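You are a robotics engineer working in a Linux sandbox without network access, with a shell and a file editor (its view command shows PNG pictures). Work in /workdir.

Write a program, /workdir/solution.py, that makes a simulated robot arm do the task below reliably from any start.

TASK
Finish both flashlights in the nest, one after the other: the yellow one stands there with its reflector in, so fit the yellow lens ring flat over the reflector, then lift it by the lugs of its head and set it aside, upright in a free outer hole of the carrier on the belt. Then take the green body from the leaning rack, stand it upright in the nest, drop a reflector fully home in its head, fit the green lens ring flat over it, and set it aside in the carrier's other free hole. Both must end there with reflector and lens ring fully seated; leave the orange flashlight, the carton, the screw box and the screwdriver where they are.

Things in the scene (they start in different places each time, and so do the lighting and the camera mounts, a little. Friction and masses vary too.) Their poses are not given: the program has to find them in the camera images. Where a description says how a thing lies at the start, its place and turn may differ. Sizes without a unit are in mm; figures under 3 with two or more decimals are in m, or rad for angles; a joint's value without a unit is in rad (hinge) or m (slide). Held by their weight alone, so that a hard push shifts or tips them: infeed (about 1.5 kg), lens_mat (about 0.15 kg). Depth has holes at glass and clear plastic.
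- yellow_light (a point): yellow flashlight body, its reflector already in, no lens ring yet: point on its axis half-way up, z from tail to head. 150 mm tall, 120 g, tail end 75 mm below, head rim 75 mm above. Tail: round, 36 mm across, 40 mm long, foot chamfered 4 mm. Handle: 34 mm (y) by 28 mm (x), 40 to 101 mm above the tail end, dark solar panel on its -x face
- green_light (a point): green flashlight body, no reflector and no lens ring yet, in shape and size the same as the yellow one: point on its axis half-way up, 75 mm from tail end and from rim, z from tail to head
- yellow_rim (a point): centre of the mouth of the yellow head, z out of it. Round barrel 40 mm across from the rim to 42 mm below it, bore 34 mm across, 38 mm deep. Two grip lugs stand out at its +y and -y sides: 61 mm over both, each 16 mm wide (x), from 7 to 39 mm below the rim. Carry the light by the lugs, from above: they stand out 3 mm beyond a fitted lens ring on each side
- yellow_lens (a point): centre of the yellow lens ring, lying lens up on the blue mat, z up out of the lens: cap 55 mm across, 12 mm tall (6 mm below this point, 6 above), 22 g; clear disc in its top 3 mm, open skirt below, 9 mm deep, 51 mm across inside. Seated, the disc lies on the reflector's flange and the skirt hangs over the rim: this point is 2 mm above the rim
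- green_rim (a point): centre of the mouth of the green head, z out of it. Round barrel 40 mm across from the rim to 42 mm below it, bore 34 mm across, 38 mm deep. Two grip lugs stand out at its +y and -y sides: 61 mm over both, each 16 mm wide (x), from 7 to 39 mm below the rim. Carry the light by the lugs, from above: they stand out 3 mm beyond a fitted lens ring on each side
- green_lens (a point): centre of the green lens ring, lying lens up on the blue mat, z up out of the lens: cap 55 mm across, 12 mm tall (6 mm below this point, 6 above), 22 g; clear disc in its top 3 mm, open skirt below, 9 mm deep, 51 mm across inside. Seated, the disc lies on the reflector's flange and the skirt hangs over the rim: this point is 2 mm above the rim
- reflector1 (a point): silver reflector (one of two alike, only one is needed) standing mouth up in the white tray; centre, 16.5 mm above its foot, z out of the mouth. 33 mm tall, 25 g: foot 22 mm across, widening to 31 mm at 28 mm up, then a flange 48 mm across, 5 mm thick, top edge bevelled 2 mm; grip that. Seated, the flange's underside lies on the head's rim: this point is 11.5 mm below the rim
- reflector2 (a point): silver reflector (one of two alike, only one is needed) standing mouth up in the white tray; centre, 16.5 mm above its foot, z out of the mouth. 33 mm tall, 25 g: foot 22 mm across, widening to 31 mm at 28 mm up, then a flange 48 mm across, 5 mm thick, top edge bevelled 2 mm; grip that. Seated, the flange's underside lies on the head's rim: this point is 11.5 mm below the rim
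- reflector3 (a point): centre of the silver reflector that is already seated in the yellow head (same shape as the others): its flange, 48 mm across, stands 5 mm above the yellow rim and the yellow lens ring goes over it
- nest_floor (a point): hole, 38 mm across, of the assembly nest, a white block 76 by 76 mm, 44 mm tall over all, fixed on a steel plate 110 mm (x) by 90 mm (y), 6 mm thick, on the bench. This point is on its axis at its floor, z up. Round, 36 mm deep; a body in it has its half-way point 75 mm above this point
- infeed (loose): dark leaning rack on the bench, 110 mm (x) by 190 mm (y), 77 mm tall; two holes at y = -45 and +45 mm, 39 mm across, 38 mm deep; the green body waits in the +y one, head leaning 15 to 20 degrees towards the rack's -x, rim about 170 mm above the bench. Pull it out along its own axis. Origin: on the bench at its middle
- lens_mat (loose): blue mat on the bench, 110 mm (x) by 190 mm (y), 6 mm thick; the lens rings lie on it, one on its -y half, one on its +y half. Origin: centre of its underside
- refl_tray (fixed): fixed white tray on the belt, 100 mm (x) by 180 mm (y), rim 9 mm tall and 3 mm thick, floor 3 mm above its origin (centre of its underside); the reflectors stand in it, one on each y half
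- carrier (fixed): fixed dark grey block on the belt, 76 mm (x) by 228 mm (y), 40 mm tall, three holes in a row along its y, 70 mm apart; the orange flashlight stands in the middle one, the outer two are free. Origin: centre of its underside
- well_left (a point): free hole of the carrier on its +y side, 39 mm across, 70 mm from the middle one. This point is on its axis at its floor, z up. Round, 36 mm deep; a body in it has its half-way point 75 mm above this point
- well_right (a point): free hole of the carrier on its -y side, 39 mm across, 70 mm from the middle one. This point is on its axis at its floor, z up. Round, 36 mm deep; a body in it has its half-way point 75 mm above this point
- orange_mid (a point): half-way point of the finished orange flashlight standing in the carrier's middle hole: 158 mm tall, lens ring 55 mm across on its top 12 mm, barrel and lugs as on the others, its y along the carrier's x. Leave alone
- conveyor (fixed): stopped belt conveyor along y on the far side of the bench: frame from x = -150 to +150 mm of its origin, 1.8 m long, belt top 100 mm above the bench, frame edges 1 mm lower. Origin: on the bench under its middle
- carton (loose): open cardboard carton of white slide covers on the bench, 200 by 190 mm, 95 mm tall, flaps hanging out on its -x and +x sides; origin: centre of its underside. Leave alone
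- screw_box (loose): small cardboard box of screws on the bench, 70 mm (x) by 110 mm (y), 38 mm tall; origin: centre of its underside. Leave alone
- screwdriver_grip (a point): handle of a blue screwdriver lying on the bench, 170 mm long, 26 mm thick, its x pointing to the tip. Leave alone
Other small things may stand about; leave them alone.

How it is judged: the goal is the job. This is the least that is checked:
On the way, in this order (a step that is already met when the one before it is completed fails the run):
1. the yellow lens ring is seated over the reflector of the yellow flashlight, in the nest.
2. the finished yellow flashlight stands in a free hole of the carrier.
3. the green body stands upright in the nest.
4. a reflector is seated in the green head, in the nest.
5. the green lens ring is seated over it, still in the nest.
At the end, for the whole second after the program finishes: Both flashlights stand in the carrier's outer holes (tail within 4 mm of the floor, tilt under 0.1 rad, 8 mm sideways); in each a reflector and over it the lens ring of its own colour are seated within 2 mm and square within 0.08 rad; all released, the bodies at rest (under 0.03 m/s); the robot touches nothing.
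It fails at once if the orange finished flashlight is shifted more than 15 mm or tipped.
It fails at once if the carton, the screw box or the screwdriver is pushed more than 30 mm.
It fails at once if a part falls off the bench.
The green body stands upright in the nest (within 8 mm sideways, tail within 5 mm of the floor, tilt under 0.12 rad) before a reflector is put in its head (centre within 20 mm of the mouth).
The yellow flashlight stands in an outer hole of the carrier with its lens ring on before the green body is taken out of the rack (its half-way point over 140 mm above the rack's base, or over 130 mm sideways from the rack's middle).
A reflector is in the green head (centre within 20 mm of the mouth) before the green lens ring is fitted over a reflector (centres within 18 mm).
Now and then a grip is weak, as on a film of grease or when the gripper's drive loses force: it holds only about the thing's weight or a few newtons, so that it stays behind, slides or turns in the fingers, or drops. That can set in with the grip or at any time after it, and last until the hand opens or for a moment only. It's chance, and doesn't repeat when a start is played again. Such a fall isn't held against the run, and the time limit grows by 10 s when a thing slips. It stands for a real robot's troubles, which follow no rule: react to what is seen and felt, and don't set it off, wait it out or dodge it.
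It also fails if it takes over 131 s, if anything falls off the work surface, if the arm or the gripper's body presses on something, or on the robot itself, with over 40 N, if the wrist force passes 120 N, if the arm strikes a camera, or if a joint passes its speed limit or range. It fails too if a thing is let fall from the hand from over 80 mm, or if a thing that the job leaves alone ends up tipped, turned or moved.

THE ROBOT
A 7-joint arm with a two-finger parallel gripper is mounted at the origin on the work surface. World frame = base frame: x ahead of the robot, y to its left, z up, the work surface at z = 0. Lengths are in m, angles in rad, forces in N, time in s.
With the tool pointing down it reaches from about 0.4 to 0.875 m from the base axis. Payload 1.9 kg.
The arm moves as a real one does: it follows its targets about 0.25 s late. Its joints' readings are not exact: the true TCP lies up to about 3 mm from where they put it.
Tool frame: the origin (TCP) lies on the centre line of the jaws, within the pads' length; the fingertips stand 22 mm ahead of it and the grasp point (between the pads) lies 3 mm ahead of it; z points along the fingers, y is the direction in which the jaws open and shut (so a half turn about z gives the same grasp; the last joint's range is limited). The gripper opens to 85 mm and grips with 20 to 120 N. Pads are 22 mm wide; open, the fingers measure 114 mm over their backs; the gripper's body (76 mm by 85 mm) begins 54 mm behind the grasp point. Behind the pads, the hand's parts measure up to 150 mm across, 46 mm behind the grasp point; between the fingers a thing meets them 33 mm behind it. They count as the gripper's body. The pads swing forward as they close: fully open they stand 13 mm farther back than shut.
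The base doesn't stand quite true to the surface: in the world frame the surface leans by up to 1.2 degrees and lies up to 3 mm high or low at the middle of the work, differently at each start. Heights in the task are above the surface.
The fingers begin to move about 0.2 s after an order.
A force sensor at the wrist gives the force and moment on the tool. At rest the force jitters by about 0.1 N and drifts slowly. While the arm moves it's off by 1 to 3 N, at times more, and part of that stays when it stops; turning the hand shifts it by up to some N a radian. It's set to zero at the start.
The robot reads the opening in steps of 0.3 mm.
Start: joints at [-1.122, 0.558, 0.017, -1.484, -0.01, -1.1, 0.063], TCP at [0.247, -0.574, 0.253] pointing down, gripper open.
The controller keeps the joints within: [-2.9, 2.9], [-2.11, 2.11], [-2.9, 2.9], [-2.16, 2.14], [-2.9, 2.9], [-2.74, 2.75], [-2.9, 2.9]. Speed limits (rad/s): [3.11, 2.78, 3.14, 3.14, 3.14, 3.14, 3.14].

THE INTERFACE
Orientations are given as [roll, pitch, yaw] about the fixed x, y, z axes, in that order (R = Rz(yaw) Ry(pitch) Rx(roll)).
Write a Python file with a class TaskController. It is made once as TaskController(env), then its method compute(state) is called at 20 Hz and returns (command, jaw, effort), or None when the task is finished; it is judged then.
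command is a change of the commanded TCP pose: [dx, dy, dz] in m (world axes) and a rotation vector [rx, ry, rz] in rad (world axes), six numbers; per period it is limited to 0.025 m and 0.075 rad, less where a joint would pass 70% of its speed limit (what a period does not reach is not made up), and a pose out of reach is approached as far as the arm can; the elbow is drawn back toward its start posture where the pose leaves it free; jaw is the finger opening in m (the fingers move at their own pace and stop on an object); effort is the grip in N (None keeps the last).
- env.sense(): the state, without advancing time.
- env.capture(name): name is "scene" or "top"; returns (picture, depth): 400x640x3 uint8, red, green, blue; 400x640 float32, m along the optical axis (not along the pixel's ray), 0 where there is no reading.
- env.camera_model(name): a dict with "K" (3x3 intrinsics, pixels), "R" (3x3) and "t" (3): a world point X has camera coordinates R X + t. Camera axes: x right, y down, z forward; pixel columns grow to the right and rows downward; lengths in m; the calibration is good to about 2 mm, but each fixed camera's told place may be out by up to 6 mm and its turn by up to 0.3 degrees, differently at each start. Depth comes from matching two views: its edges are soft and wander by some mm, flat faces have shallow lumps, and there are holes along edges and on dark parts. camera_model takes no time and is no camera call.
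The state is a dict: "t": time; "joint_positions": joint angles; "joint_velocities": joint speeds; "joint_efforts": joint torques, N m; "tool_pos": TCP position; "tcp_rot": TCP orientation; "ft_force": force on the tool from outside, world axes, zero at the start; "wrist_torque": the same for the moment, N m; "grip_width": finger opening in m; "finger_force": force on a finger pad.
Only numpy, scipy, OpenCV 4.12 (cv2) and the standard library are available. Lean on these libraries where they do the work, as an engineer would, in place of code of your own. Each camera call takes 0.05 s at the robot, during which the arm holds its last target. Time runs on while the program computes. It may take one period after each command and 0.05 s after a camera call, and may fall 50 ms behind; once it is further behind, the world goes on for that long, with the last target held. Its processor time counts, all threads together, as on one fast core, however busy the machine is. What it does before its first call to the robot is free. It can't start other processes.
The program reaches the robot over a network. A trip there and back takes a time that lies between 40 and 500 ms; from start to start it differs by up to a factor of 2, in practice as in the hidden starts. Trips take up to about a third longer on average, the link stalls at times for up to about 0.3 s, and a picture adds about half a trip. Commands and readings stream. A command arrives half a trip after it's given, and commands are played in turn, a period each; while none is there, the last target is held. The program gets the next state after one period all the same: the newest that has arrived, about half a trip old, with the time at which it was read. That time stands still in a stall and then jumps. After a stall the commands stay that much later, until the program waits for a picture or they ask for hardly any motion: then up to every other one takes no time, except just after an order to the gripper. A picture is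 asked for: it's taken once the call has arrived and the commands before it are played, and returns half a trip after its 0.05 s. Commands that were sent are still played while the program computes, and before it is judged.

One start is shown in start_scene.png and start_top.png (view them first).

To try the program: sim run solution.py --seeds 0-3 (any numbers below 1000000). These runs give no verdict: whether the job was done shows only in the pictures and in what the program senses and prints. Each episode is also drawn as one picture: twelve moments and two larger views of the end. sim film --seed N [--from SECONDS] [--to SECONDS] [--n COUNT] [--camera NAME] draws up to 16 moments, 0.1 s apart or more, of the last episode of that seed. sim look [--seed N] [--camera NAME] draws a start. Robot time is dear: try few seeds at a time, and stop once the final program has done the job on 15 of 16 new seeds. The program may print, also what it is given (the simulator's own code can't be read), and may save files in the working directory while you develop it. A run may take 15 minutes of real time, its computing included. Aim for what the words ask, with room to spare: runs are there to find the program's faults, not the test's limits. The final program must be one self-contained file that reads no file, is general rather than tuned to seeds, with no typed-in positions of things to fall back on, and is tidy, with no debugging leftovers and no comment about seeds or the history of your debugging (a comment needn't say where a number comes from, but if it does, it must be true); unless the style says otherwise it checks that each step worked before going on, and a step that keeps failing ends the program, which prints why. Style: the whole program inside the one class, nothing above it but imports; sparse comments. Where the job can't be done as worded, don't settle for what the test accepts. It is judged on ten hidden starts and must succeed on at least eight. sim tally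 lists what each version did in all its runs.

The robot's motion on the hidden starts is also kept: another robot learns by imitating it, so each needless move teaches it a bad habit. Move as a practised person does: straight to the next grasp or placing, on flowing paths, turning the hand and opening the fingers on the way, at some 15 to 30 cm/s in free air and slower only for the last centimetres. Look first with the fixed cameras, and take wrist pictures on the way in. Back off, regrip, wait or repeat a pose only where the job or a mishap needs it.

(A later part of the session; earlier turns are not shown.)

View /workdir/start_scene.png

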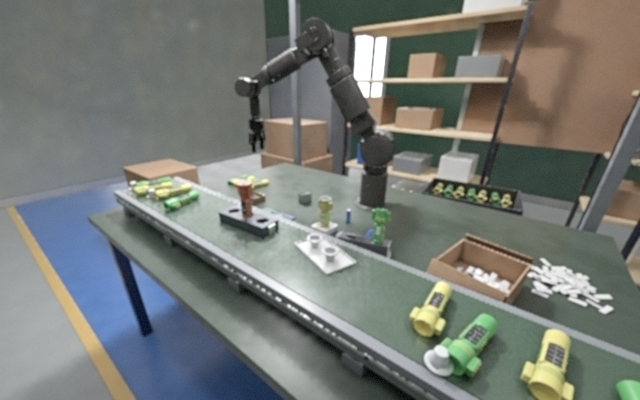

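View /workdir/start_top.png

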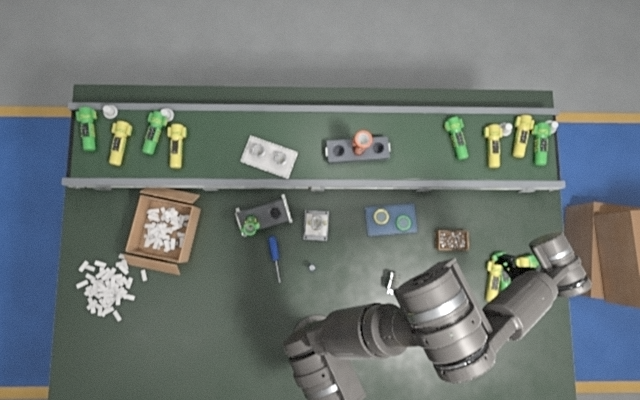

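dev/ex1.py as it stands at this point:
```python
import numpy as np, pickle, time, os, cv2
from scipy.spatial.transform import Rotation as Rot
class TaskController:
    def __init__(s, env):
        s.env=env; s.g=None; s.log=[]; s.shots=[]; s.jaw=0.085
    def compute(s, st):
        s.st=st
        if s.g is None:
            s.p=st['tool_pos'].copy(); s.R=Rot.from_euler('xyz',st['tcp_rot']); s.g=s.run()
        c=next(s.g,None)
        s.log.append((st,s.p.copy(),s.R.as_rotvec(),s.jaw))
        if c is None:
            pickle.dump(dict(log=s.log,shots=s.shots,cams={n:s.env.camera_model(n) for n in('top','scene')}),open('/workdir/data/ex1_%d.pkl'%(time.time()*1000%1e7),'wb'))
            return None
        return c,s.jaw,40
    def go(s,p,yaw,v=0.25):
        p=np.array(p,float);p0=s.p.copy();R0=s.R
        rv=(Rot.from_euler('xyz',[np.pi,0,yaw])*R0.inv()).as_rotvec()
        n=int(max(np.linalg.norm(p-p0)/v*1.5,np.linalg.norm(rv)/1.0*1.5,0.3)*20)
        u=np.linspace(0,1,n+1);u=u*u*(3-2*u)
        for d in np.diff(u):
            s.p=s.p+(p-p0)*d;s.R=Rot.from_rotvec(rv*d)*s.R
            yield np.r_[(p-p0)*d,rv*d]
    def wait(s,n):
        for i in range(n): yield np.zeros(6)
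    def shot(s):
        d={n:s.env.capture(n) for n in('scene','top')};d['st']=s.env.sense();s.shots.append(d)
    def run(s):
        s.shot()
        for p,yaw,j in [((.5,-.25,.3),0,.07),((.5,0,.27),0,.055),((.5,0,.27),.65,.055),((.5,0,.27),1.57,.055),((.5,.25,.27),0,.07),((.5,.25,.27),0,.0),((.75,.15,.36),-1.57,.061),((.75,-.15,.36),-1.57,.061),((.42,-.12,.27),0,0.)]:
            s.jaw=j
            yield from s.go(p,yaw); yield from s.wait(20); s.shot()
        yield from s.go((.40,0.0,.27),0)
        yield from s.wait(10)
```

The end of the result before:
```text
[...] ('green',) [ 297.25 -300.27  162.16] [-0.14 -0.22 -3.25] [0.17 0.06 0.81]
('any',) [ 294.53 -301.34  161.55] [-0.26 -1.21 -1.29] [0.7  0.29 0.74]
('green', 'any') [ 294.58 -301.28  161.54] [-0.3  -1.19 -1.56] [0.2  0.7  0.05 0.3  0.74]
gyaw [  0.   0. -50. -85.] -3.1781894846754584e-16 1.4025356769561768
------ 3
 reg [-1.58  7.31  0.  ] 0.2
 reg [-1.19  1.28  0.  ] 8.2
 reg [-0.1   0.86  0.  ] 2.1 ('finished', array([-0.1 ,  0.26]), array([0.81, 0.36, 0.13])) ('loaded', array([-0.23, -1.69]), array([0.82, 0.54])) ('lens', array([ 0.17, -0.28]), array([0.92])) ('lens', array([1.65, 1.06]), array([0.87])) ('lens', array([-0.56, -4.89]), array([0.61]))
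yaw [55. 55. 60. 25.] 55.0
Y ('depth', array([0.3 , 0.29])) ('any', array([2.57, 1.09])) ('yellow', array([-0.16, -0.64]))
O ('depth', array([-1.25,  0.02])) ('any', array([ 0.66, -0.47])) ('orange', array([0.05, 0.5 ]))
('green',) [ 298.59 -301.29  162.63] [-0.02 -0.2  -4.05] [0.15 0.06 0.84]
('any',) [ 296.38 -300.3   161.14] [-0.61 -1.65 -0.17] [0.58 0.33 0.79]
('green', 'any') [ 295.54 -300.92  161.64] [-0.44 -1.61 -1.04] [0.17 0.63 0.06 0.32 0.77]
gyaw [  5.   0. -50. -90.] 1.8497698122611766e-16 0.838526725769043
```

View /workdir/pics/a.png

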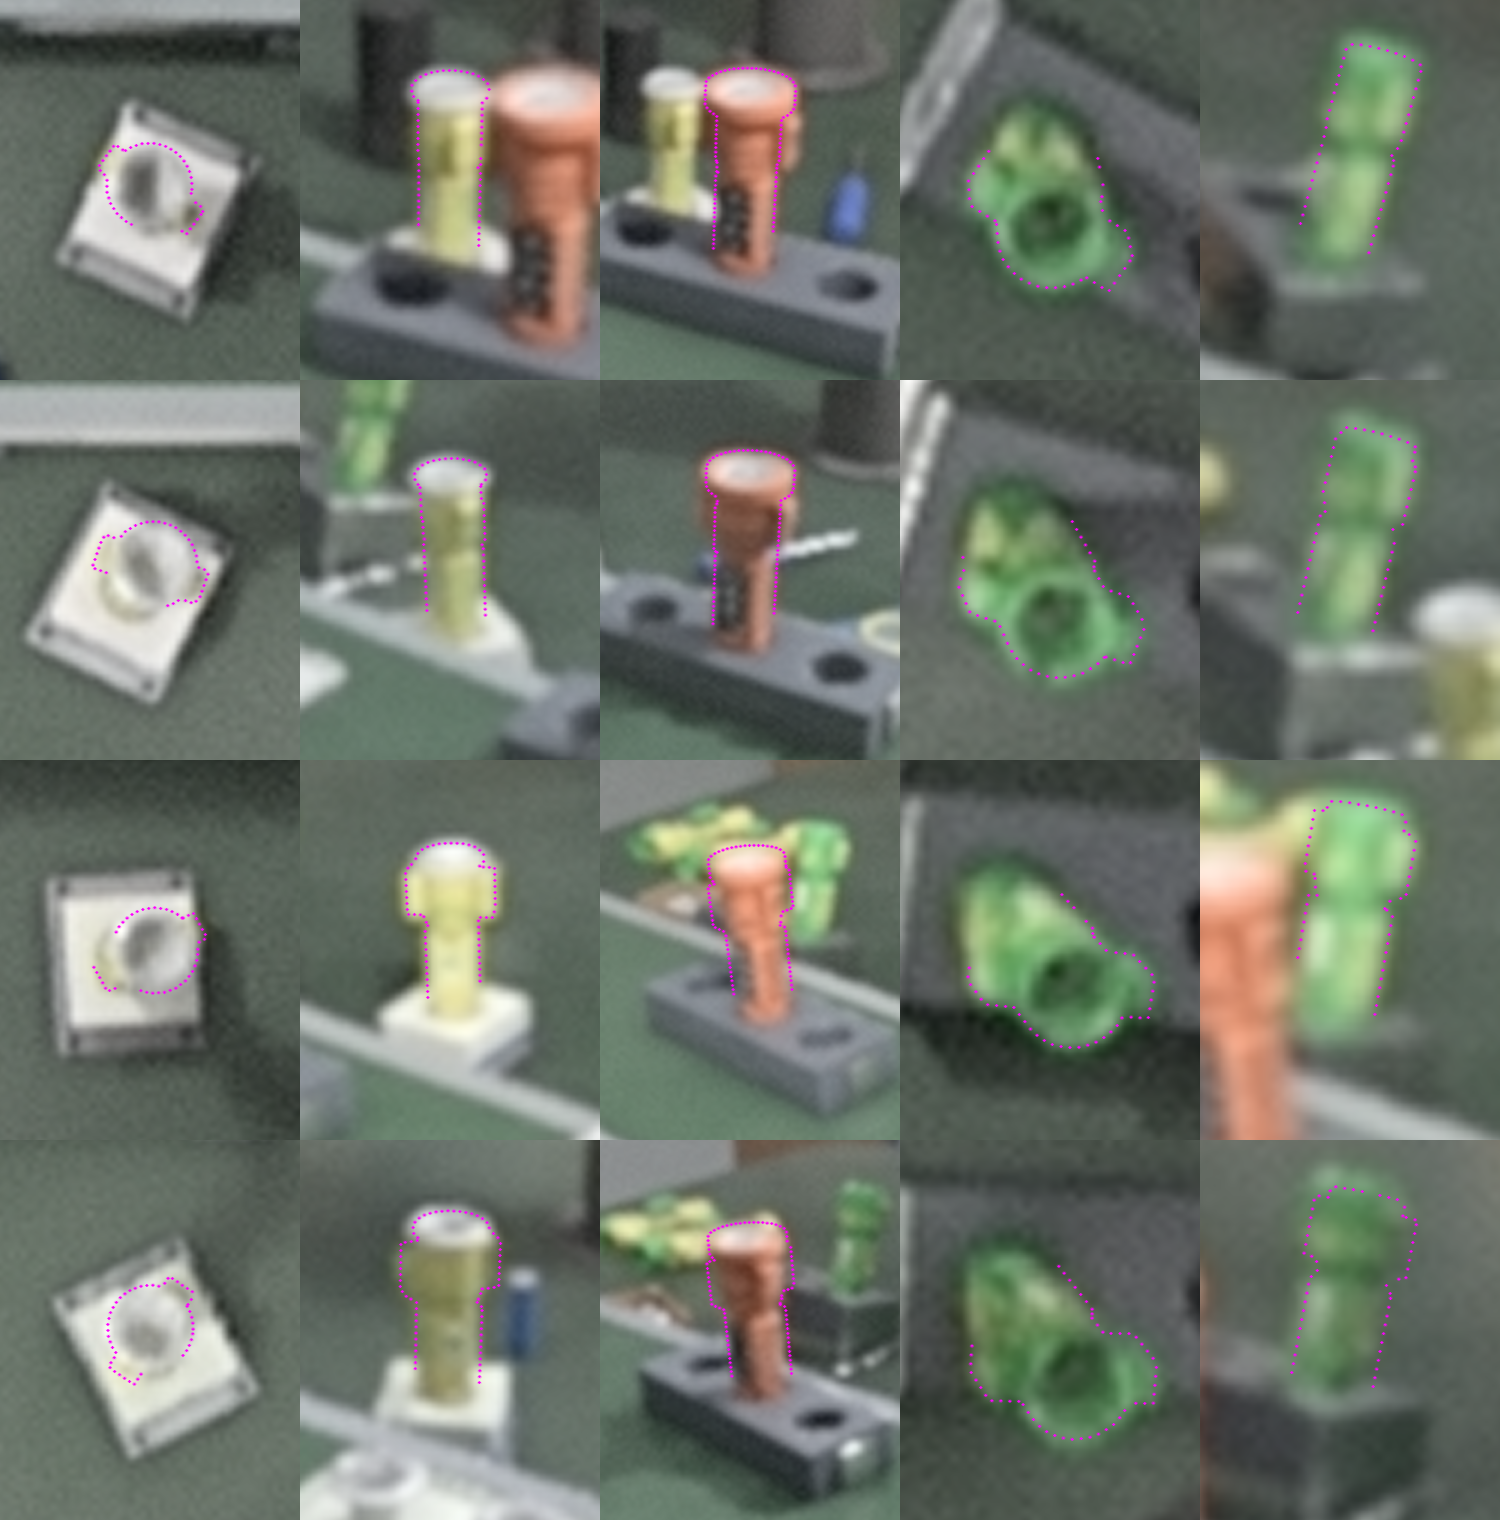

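```bash
cd /workdir; python3 - <<'E'
s=open('dev/ex1.py').read()
s=s[:s.index("    def run(s)")].replace('ex1_','ex2_')+'''    def rep(s,tag):
        st=s.st;print(tag,np.round(s.p*1e3,1),np.round((st['tool_pos']-s.p)*1e3,1),np.round((Rot.from_euler('xyz',st['tcp_rot'])*s.R.inv()).as_rotvec(),3),np.round(st['joint_positions'],3),np.round(st['ft_force'],1))
    def run(s):
        s.shot(); s.jaw=.0
        yield from s.go((.43,.10,.26),0)
        b=np.array([np.cos(.45),np.sin(.45)])
        yield from s.go((*(b*.43),.145),0)
        for r in(.41,.395,.38,.44):
            yield from s.go((*(b*r),.145),0,.06); yield from s.wait(22); s.rep('reach')
        yield from s.go((.44,.25,.2),0)
        yield from s.go((.70,.36,.2),0)
        yield from s.go((.70,.36,.135),0,.1); yield from s.wait(20); s.shot(); s.rep('above')
        f0=s.st['ft_force'].copy();z=.135
        while s.st['ft_force'][2]-f0[2]<2 and z>.11:
            z-=.0003; s.p=s.p-[0,0,.0003]; yield np.array([0,0,-.0003,0,0,0])
        yield from s.wait(20); s.rep('touch'); s.shot()
        for d in([.0015,0,0],[-.0015,0,0],[0,.0015,0],[0,-.0015,0],[0,0,.001],[0,0,.001]):
            yield from s.go(s.p+d,0); yield from s.wait(16); s.rep(str(d))
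        yield from s.go((.70,.36,.16),0,.1); yield from s.wait(10)
'''
open('dev/ex2.py','w').write(s)
E
sim run dev/ex2.py --seeds 1; python3 - <<'E'
import pickle,glob,numpy as np
D=pickle.load(open(glob.glob('/workdir/data/ex2*')[0],'rb'))
for st,p,r,j in D['log']:
    if p[0]>.69 and st['tool_pos'][2]<.13 and st['t']<26.5: print(round(st['t'],2),round(p[2]*1e3,1),np.round(st['tool_pos']*1e3,2),np.round(st['ft_force'],1),st['finger_force'])
E
```

```text
seed 1: ran (34.28 s)
  peaks (forces smoothed over 0.04 s; joint_speed as a share of its limit): {'wrist_N': 71.07, 'joint_speed': 0.25}
  printed:
    reach [369.2 178.3 145. ] [ 0.1 -0.4  0.9] [-0.    -0.002 -0.   ] [ 0.626  0.405 -0.119 -2.142  0.082 -0.597  0.45 ] [0.1 0.8 0.2]
    reach [355.7 171.8 145. ] [ 0.3 -0.2  1. ] [ 0.    -0.002 -0.   ] [ 0.724  0.418 -0.239 -2.147  0.171 -0.593  0.363] [0.3 1.  0.1]
    reach [342.2 165.3 145. ] [ 0.8 -0.2  1. ] [ 0.001 -0.004 -0.   ] [ 0.826  0.438 -0.366 -2.15   0.273 -0.593  0.264] [0.6 0.9 0.1]
    reach [396.2 191.4 145. ] [ 0.  -0.3  1. ] [ 0.    -0.002 -0.   ] [ 0.779  0.51  -0.339 -2.008  0.265 -0.664  0.271] [0.2 0.9 0.2]
    above [700. 360. 135.] [-0.  -0.4  0.5] [-0.    -0.001 -0.   ] [ 0.501  0.964  0.039 -1.008 -0.036 -1.17   0.538] [0.4 0.9 0.2]
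    touch [700.  360.  111.3] [ 0.1 -0.2  4.8] [-0.001 -0.002  0.   ] [ 0.468  0.968  0.114 -1.045 -0.106 -1.132  0.577] [-12.4  -2.4  36.8]
    [0.0015, 0, 0] [701.5 360.  111.3] [-1.3 -0.2  4.7] [-0.001 -0.002  0.001] [ 0.465  0.968  0.119 -1.046 -0.11  -1.133  0.579] [-21.   -4.2  52.4]
    [-0.0015, 0, 0] [700.  360.  111.3] [ 0.2 -0.2  4.7] [-0.001 -0.001 -0.   ] [ 0.465  0.968  0.121 -1.046 -0.112 -1.134  0.581] [-22.2  -4.9  54.3]
    [0, 0.0015, 0] [700.  361.5 111.3] [ 0.2 -1.6  4.7] [-0.002 -0.002 -0.001] [ 0.465  0.968  0.122 -1.046 -0.114 -1.134  0.584] [-23.6  -9.9  55.1]
    [0, -0.0015, 0] [700.  360.  111.3] [ 0.2 -0.2  4.7] [-0.002 -0.001 -0.001] [ 0.464  0.967  0.123 -1.046 -0.115 -1.134  0.584] [-23.   -5.8  62. ]
    [0, 0, 0.001] [700.  360.  112.3] [ 0.2 -0.2  3.7] [-0.002 -0.001 -0.001] [ 0.464  0.967  0.124 -1.046 -0.115 -1.134  0.584] [-24.9  -7.3  64.8]
    [0, 0, 0.001] [700.  360.  113.3] [ 0.2 -0.2  2.7] [-0.001 -0.001 -0.001] [ 0.463  0.967  0.124 -1.046 -0.115 -1.134  0.584] [-23.   -6.9  57.9]
seed 1 drawn, picture: /workdir/pics/film_6_1.png
1 run
20.52 123.0 [700.39 359.86 129.88] [0.3 0.9 0. ] 0.0
20.57 122.7 [700.41 359.87 129.66] [0.3 0.7 0. ] 0.0
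20.62 122.4 [700.43 359.88 129.46] [0.3 0.6 0. ] 0.0
20.68 122.1 [700.46 359.9  129.28] [0.4 0.7 0.2] 0.0
20.73 121.8 [700.48 359.9  129.09] [0.3 0.6 0.2] 0.0
20.77 121.5 [700.5  359.9  128.78] [0.3 0.8 0.4] 0.0
20.82 121.2 [700.44 359.88 128.14] [0.3 0.7 0.4] 0.0
20.87 120.9 [700.35 359.84 127.5 ] [0.3 0.5 0. ] 0.0
20.92 120.6 [700.24 359.78 126.74] [ 0.1  0.7 -0.1] 0.0
20.97 120.3 [700.16 359.74 126.07] [0.4 0.9 0.1] 0.0
20.99 120.0 [700.13 359.73 125.79] [ 0.5  0.9 -0.1] 0.0
21.04 119.7 [700.1  359.71 125.32] [0.2 0.8 0.2] 0.0
21.09 119.4 [700.09 359.7  124.93] [0.4 0.8 0.1] 0.0
21.14 119.1 [700.1  359.7  124.61] [0.4 0.7 0. ] 0.0
21.19 118.8 [700.1  359.7  124.32] [0.4 0.9 0.1] 0.0
21.24 118.5 [700.1  359.71 124.02] [0.5 0.7 0.2] 0.0
21.29 118.2 [700.1  359.71 123.72] [0.5 0.9 0.2] 0.0
21.37 117.9 [700.1  359.71 123.26] [0.5 0.8 0.1] 0.0
21.42 117.6 [700.09 359.7  122.94] [0.4 0.9 0.3] 0.0
21.46 117.3 [700.09 359.7  122.67] [0.2 1.  0.3] 0.0
21.5 117.0 [700.09 359.71 122.42] [0.2 0.9 0.2] 0.0
21.55 116.7 [700.09 359.7  122.11] [0.3 1.1 0.3] 0.0
21.6 116.4 [700.08 359.7  121.8 ] [0.2 0.8 0.1] 0.0
21.65 116.1 [700.08 359.69 121.5 ] [0.4 1.  0.3] 0.0
21.7 115.8 [700.08 359.7  121.2 ] [0.4 0.8 0.3] 0.0
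21.75 115.5 [700.08 359.7  120.89] [0.4 0.8 0.2] 0.0
21.83 115.2 [700.08 359.7  120.4 ] [0.4 0.9 0.4] 0.0
21.88 114.9 [700.08 359.7  120.1 ] [0.4 0.9 0.2] 0.0
21.93 114.6 [700.08 359.69 119.85] [0.3 0.8 0.1] 0.0
21.93 114.3 [700.08 359.69 119.85] [0.3 0.8 0.1] 0.0
21.98 114.0 [700.08 359.7  119.55] [0.2 0.8 0. ] 0.0
22.02 113.7 [700.08 359.7  119.24] [0.2 0.8 0.2] 0.0
22.07 113.4 [700.08 359.7  118.95] [0.5 0.9 0.2] 0.0
22.18 113.1 [700.08 359.7  118.34] [0.4 0.9 0. ] 0.0
22.23 112.8 [700.08 359.7  118.04] [0.5 0.8 0.2] 0.0
22.24 112.5 [700.08 359.7  117.94] [0.5 0.9 0.2] 0.0
22.27 112.2 [700.09 359.69 117.74] [0.6 0.7 0.3] 0.0
22.32 111.9 [700.08 359.7  117.45] [0.4 0.9 0. ] 0.0
22.38 111.6 [700.08 359.7  117.14] [0.3 0.7 0.3] 0.0
22.47 111.3 [700.09 359.69 116.6 ] [0.3 0.8 0.3] 0.0
22.52 111.3 [700.09 359.7  116.34] [-0.4  0.8  4.2] 2.109695482067764
22.58 111.3 [700.1  359.71 116.32] [-1.7  0.3  5.8] 2.6806314289569855
22.63 111.3 [700.12 359.72 116.31] [-2.6 -0.1  6.7] 3.1929264636710286
22.68 111.3 [700.13 359.72 116.31] [-3.5 -0.4  7.5] 3.561931229196489
22.71 111.3 [700.13 359.73 116.3 ] [-3.9 -0.6  7.4] 3.5671582398936152
22.76 111.3 [700.12 359.72 116.28] [-3.8 -0.4  9.8] 4.746440565213561
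22.81 111.3 [700.11 359.71 116.22] [-4.7  0.1 16.8] 8.209493178874254
22.86 111.3 [700.12 359.72 116.21] [-5.6 -0.4 18.3] 8.889417601749301
22.93 111.3 [700.11 359.72 116.2 ] [-5.5 -0.3 19.9] 9.758634231984615
22.98 111.3 [700.12 359.72 116.18] [-6.9 -0.8 22.6] 11.147665288299322
23.02 111.3 [700.12 359.72 116.17] [-6.9 -0.5 23.9] 11.744531337171793
23.06 111.3 [700.13 359.74 116.16] [-8.9 -1.4 26.1] 12.86217899993062
23.11 111.3 [700.12 359.73 116.15] [-8.5 -1.  27.8] 13.641722146421671
23.16 111.3 [700.13 359.73 116.14] [-9.1 -1.4 29.1] 14.27819648757577
23.23 111.3 [700.13 359.74 116.13] [-9.6 -1.4 30.7] 15.107666160911322
23.27 111.3 [700.13 359.74 116.12] [-10.3  -1.6  31.8] 15.681896544992924
23.32 111.3 [700.14 359.74 116.12] [-10.8  -1.7  32.9] 16.230454221367836
23.38 111.3 [700.13 359.75 116.11] [-11.2  -1.9  34.3] 16.83955242857337
23.43 111.3 [700.14 359.75 116.1 ] [-11.8  -2.   35.2] 17.338380832225084
23.48 111.3 [700.14 359.75 116.1 ] [-12.3  -2.2  36.3] 17.824831791222095
23.52 111.3 [700.14 359.76 116.1 ] [-12.4  -2.4  36.8] 18.139837682247162
24.84 111.3 [700.16 359.78 116.03] [-18.1  -4.5  47.4] 23.32264943048358
24.91 111.3 [700.17 359.79 116.04] [-18.1  -4.4  47.2] 23.322872389107943
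24.96 111.3 [700.17 359.78 116.04] [-17.9  -4.3  47.4] 23.32747232168913
25.01 111.3 [700.17 359.78 116.04] [-17.9  -4.5  47.3] 23.323807530105114
25.04 111.3 [700.16 359.78 116.04] [-18.1  -4.4  47.4] 23.324998263269663
25.09 111.3 [700.17 359.79 116.04] [-17.9  -4.5  47.3] 23.325257934629917
25.14 111.3 [700.16 359.79 116.04] [-18.   -4.5  47.3] 23.32476530224085
25.19 111.3 [700.17 359.79 116.04] [-18.   -4.5  47.2] 23.325046598911285
25.23 111.3 [700.17 359.78 116.04] [-18.2  -4.5  47.2] 23.32698566839099
25.31 111.3 [700.17 359.78 116.04] [-17.9  -4.5  47.2] 23.324271608144045
25.35 111.3 [700.17 359.78 116.03] [-18.1  -4.6  47.2] 23.325427416712046
25.36 111.3 [700.16 359.78 116.04] [-18.1  -4.4  47.2] 23.323081769049168
25.41 111.3 [700.17 359.78 116.04] [-18.   -4.4  47.1] 23.325284477323294
25.46 111.3 [700.17 359.78 116.04] [-18.1  -4.5  47.2] 23.324947580695152
25.51 111.3 [700.19 359.79 116.03] [-20.8  -4.4  49.2] 24.306026604026556
25.52 111.3 [700.19 359.81 116.03] [-21.5  -5.7  49.5] 24.402751475572586
25.57 111.3 [700.19 359.8  116.02] [-21.4  -5.1  50.8] 25.072286669164896
25.62 111.3 [700.19 359.79 116.02] [-21.2  -4.8  51.3] 25.380371510982513
25.72 111.3 [700.19 359.77 116.02] [-21.1  -4.3  51.8] 25.62214694917202
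25.77 111.3 [700.19 359.77 116.01] [-21.   -4.3  52.1] 25.68612154573202
25.82 111.3 [700.19 359.78 116.01] [-21.   -4.5  52.2] 25.780366212129593
25.88 111.3 [700.19 359.78 116.01] [-21.   -4.2  52.4] 25.865115746855736
25.93 111.3 [700.2  359.78 116.02] [-20.9  -4.3  52.6] 25.95215728506446
25.98 111.3 [700.19 359.78 116.01] [-21.1  -4.3  52.5] 26.03918954730034
25.98 111.3 [700.19 359.78 116.01] [-21.1  -4.3  52.5] 26.03918954730034
26.02 111.3 [700.19 359.78 116.  ] [-21.3  -4.3  52.7] 26.111165340989828
26.07 111.3 [700.19 359.78 116.  ] [-21.3  -4.4  53. ] 26.19206925854087
26.12 111.3 [700.2  359.79 116.01] [-21.3  -4.5  53.2] 26.275451872497797
26.23 111.3 [700.2  359.78 116.  ] [-21.6  -4.5  53.5] 26.452553886920214
26.27 111.3 [700.2  359.79 116.01] [-21.5  -4.5  53.7] 26.532460246235132
26.34 111.3 [700.2  359.79 116.01] [-21.7  -4.5  54. ] 26.638510823249817
26.39 111.3 [700.2  359.79 116.01] [-21.9  -4.7  54.1] 26.72852234914899
26.44 111.3 [700.2  359.79 116.  ] [-22.1  -4.9  54.3] 26.808997057378292
26.48 111.3 [700.2 359.8 116. ] [-22.2  -5.   54.4] 26.81530337780714
```

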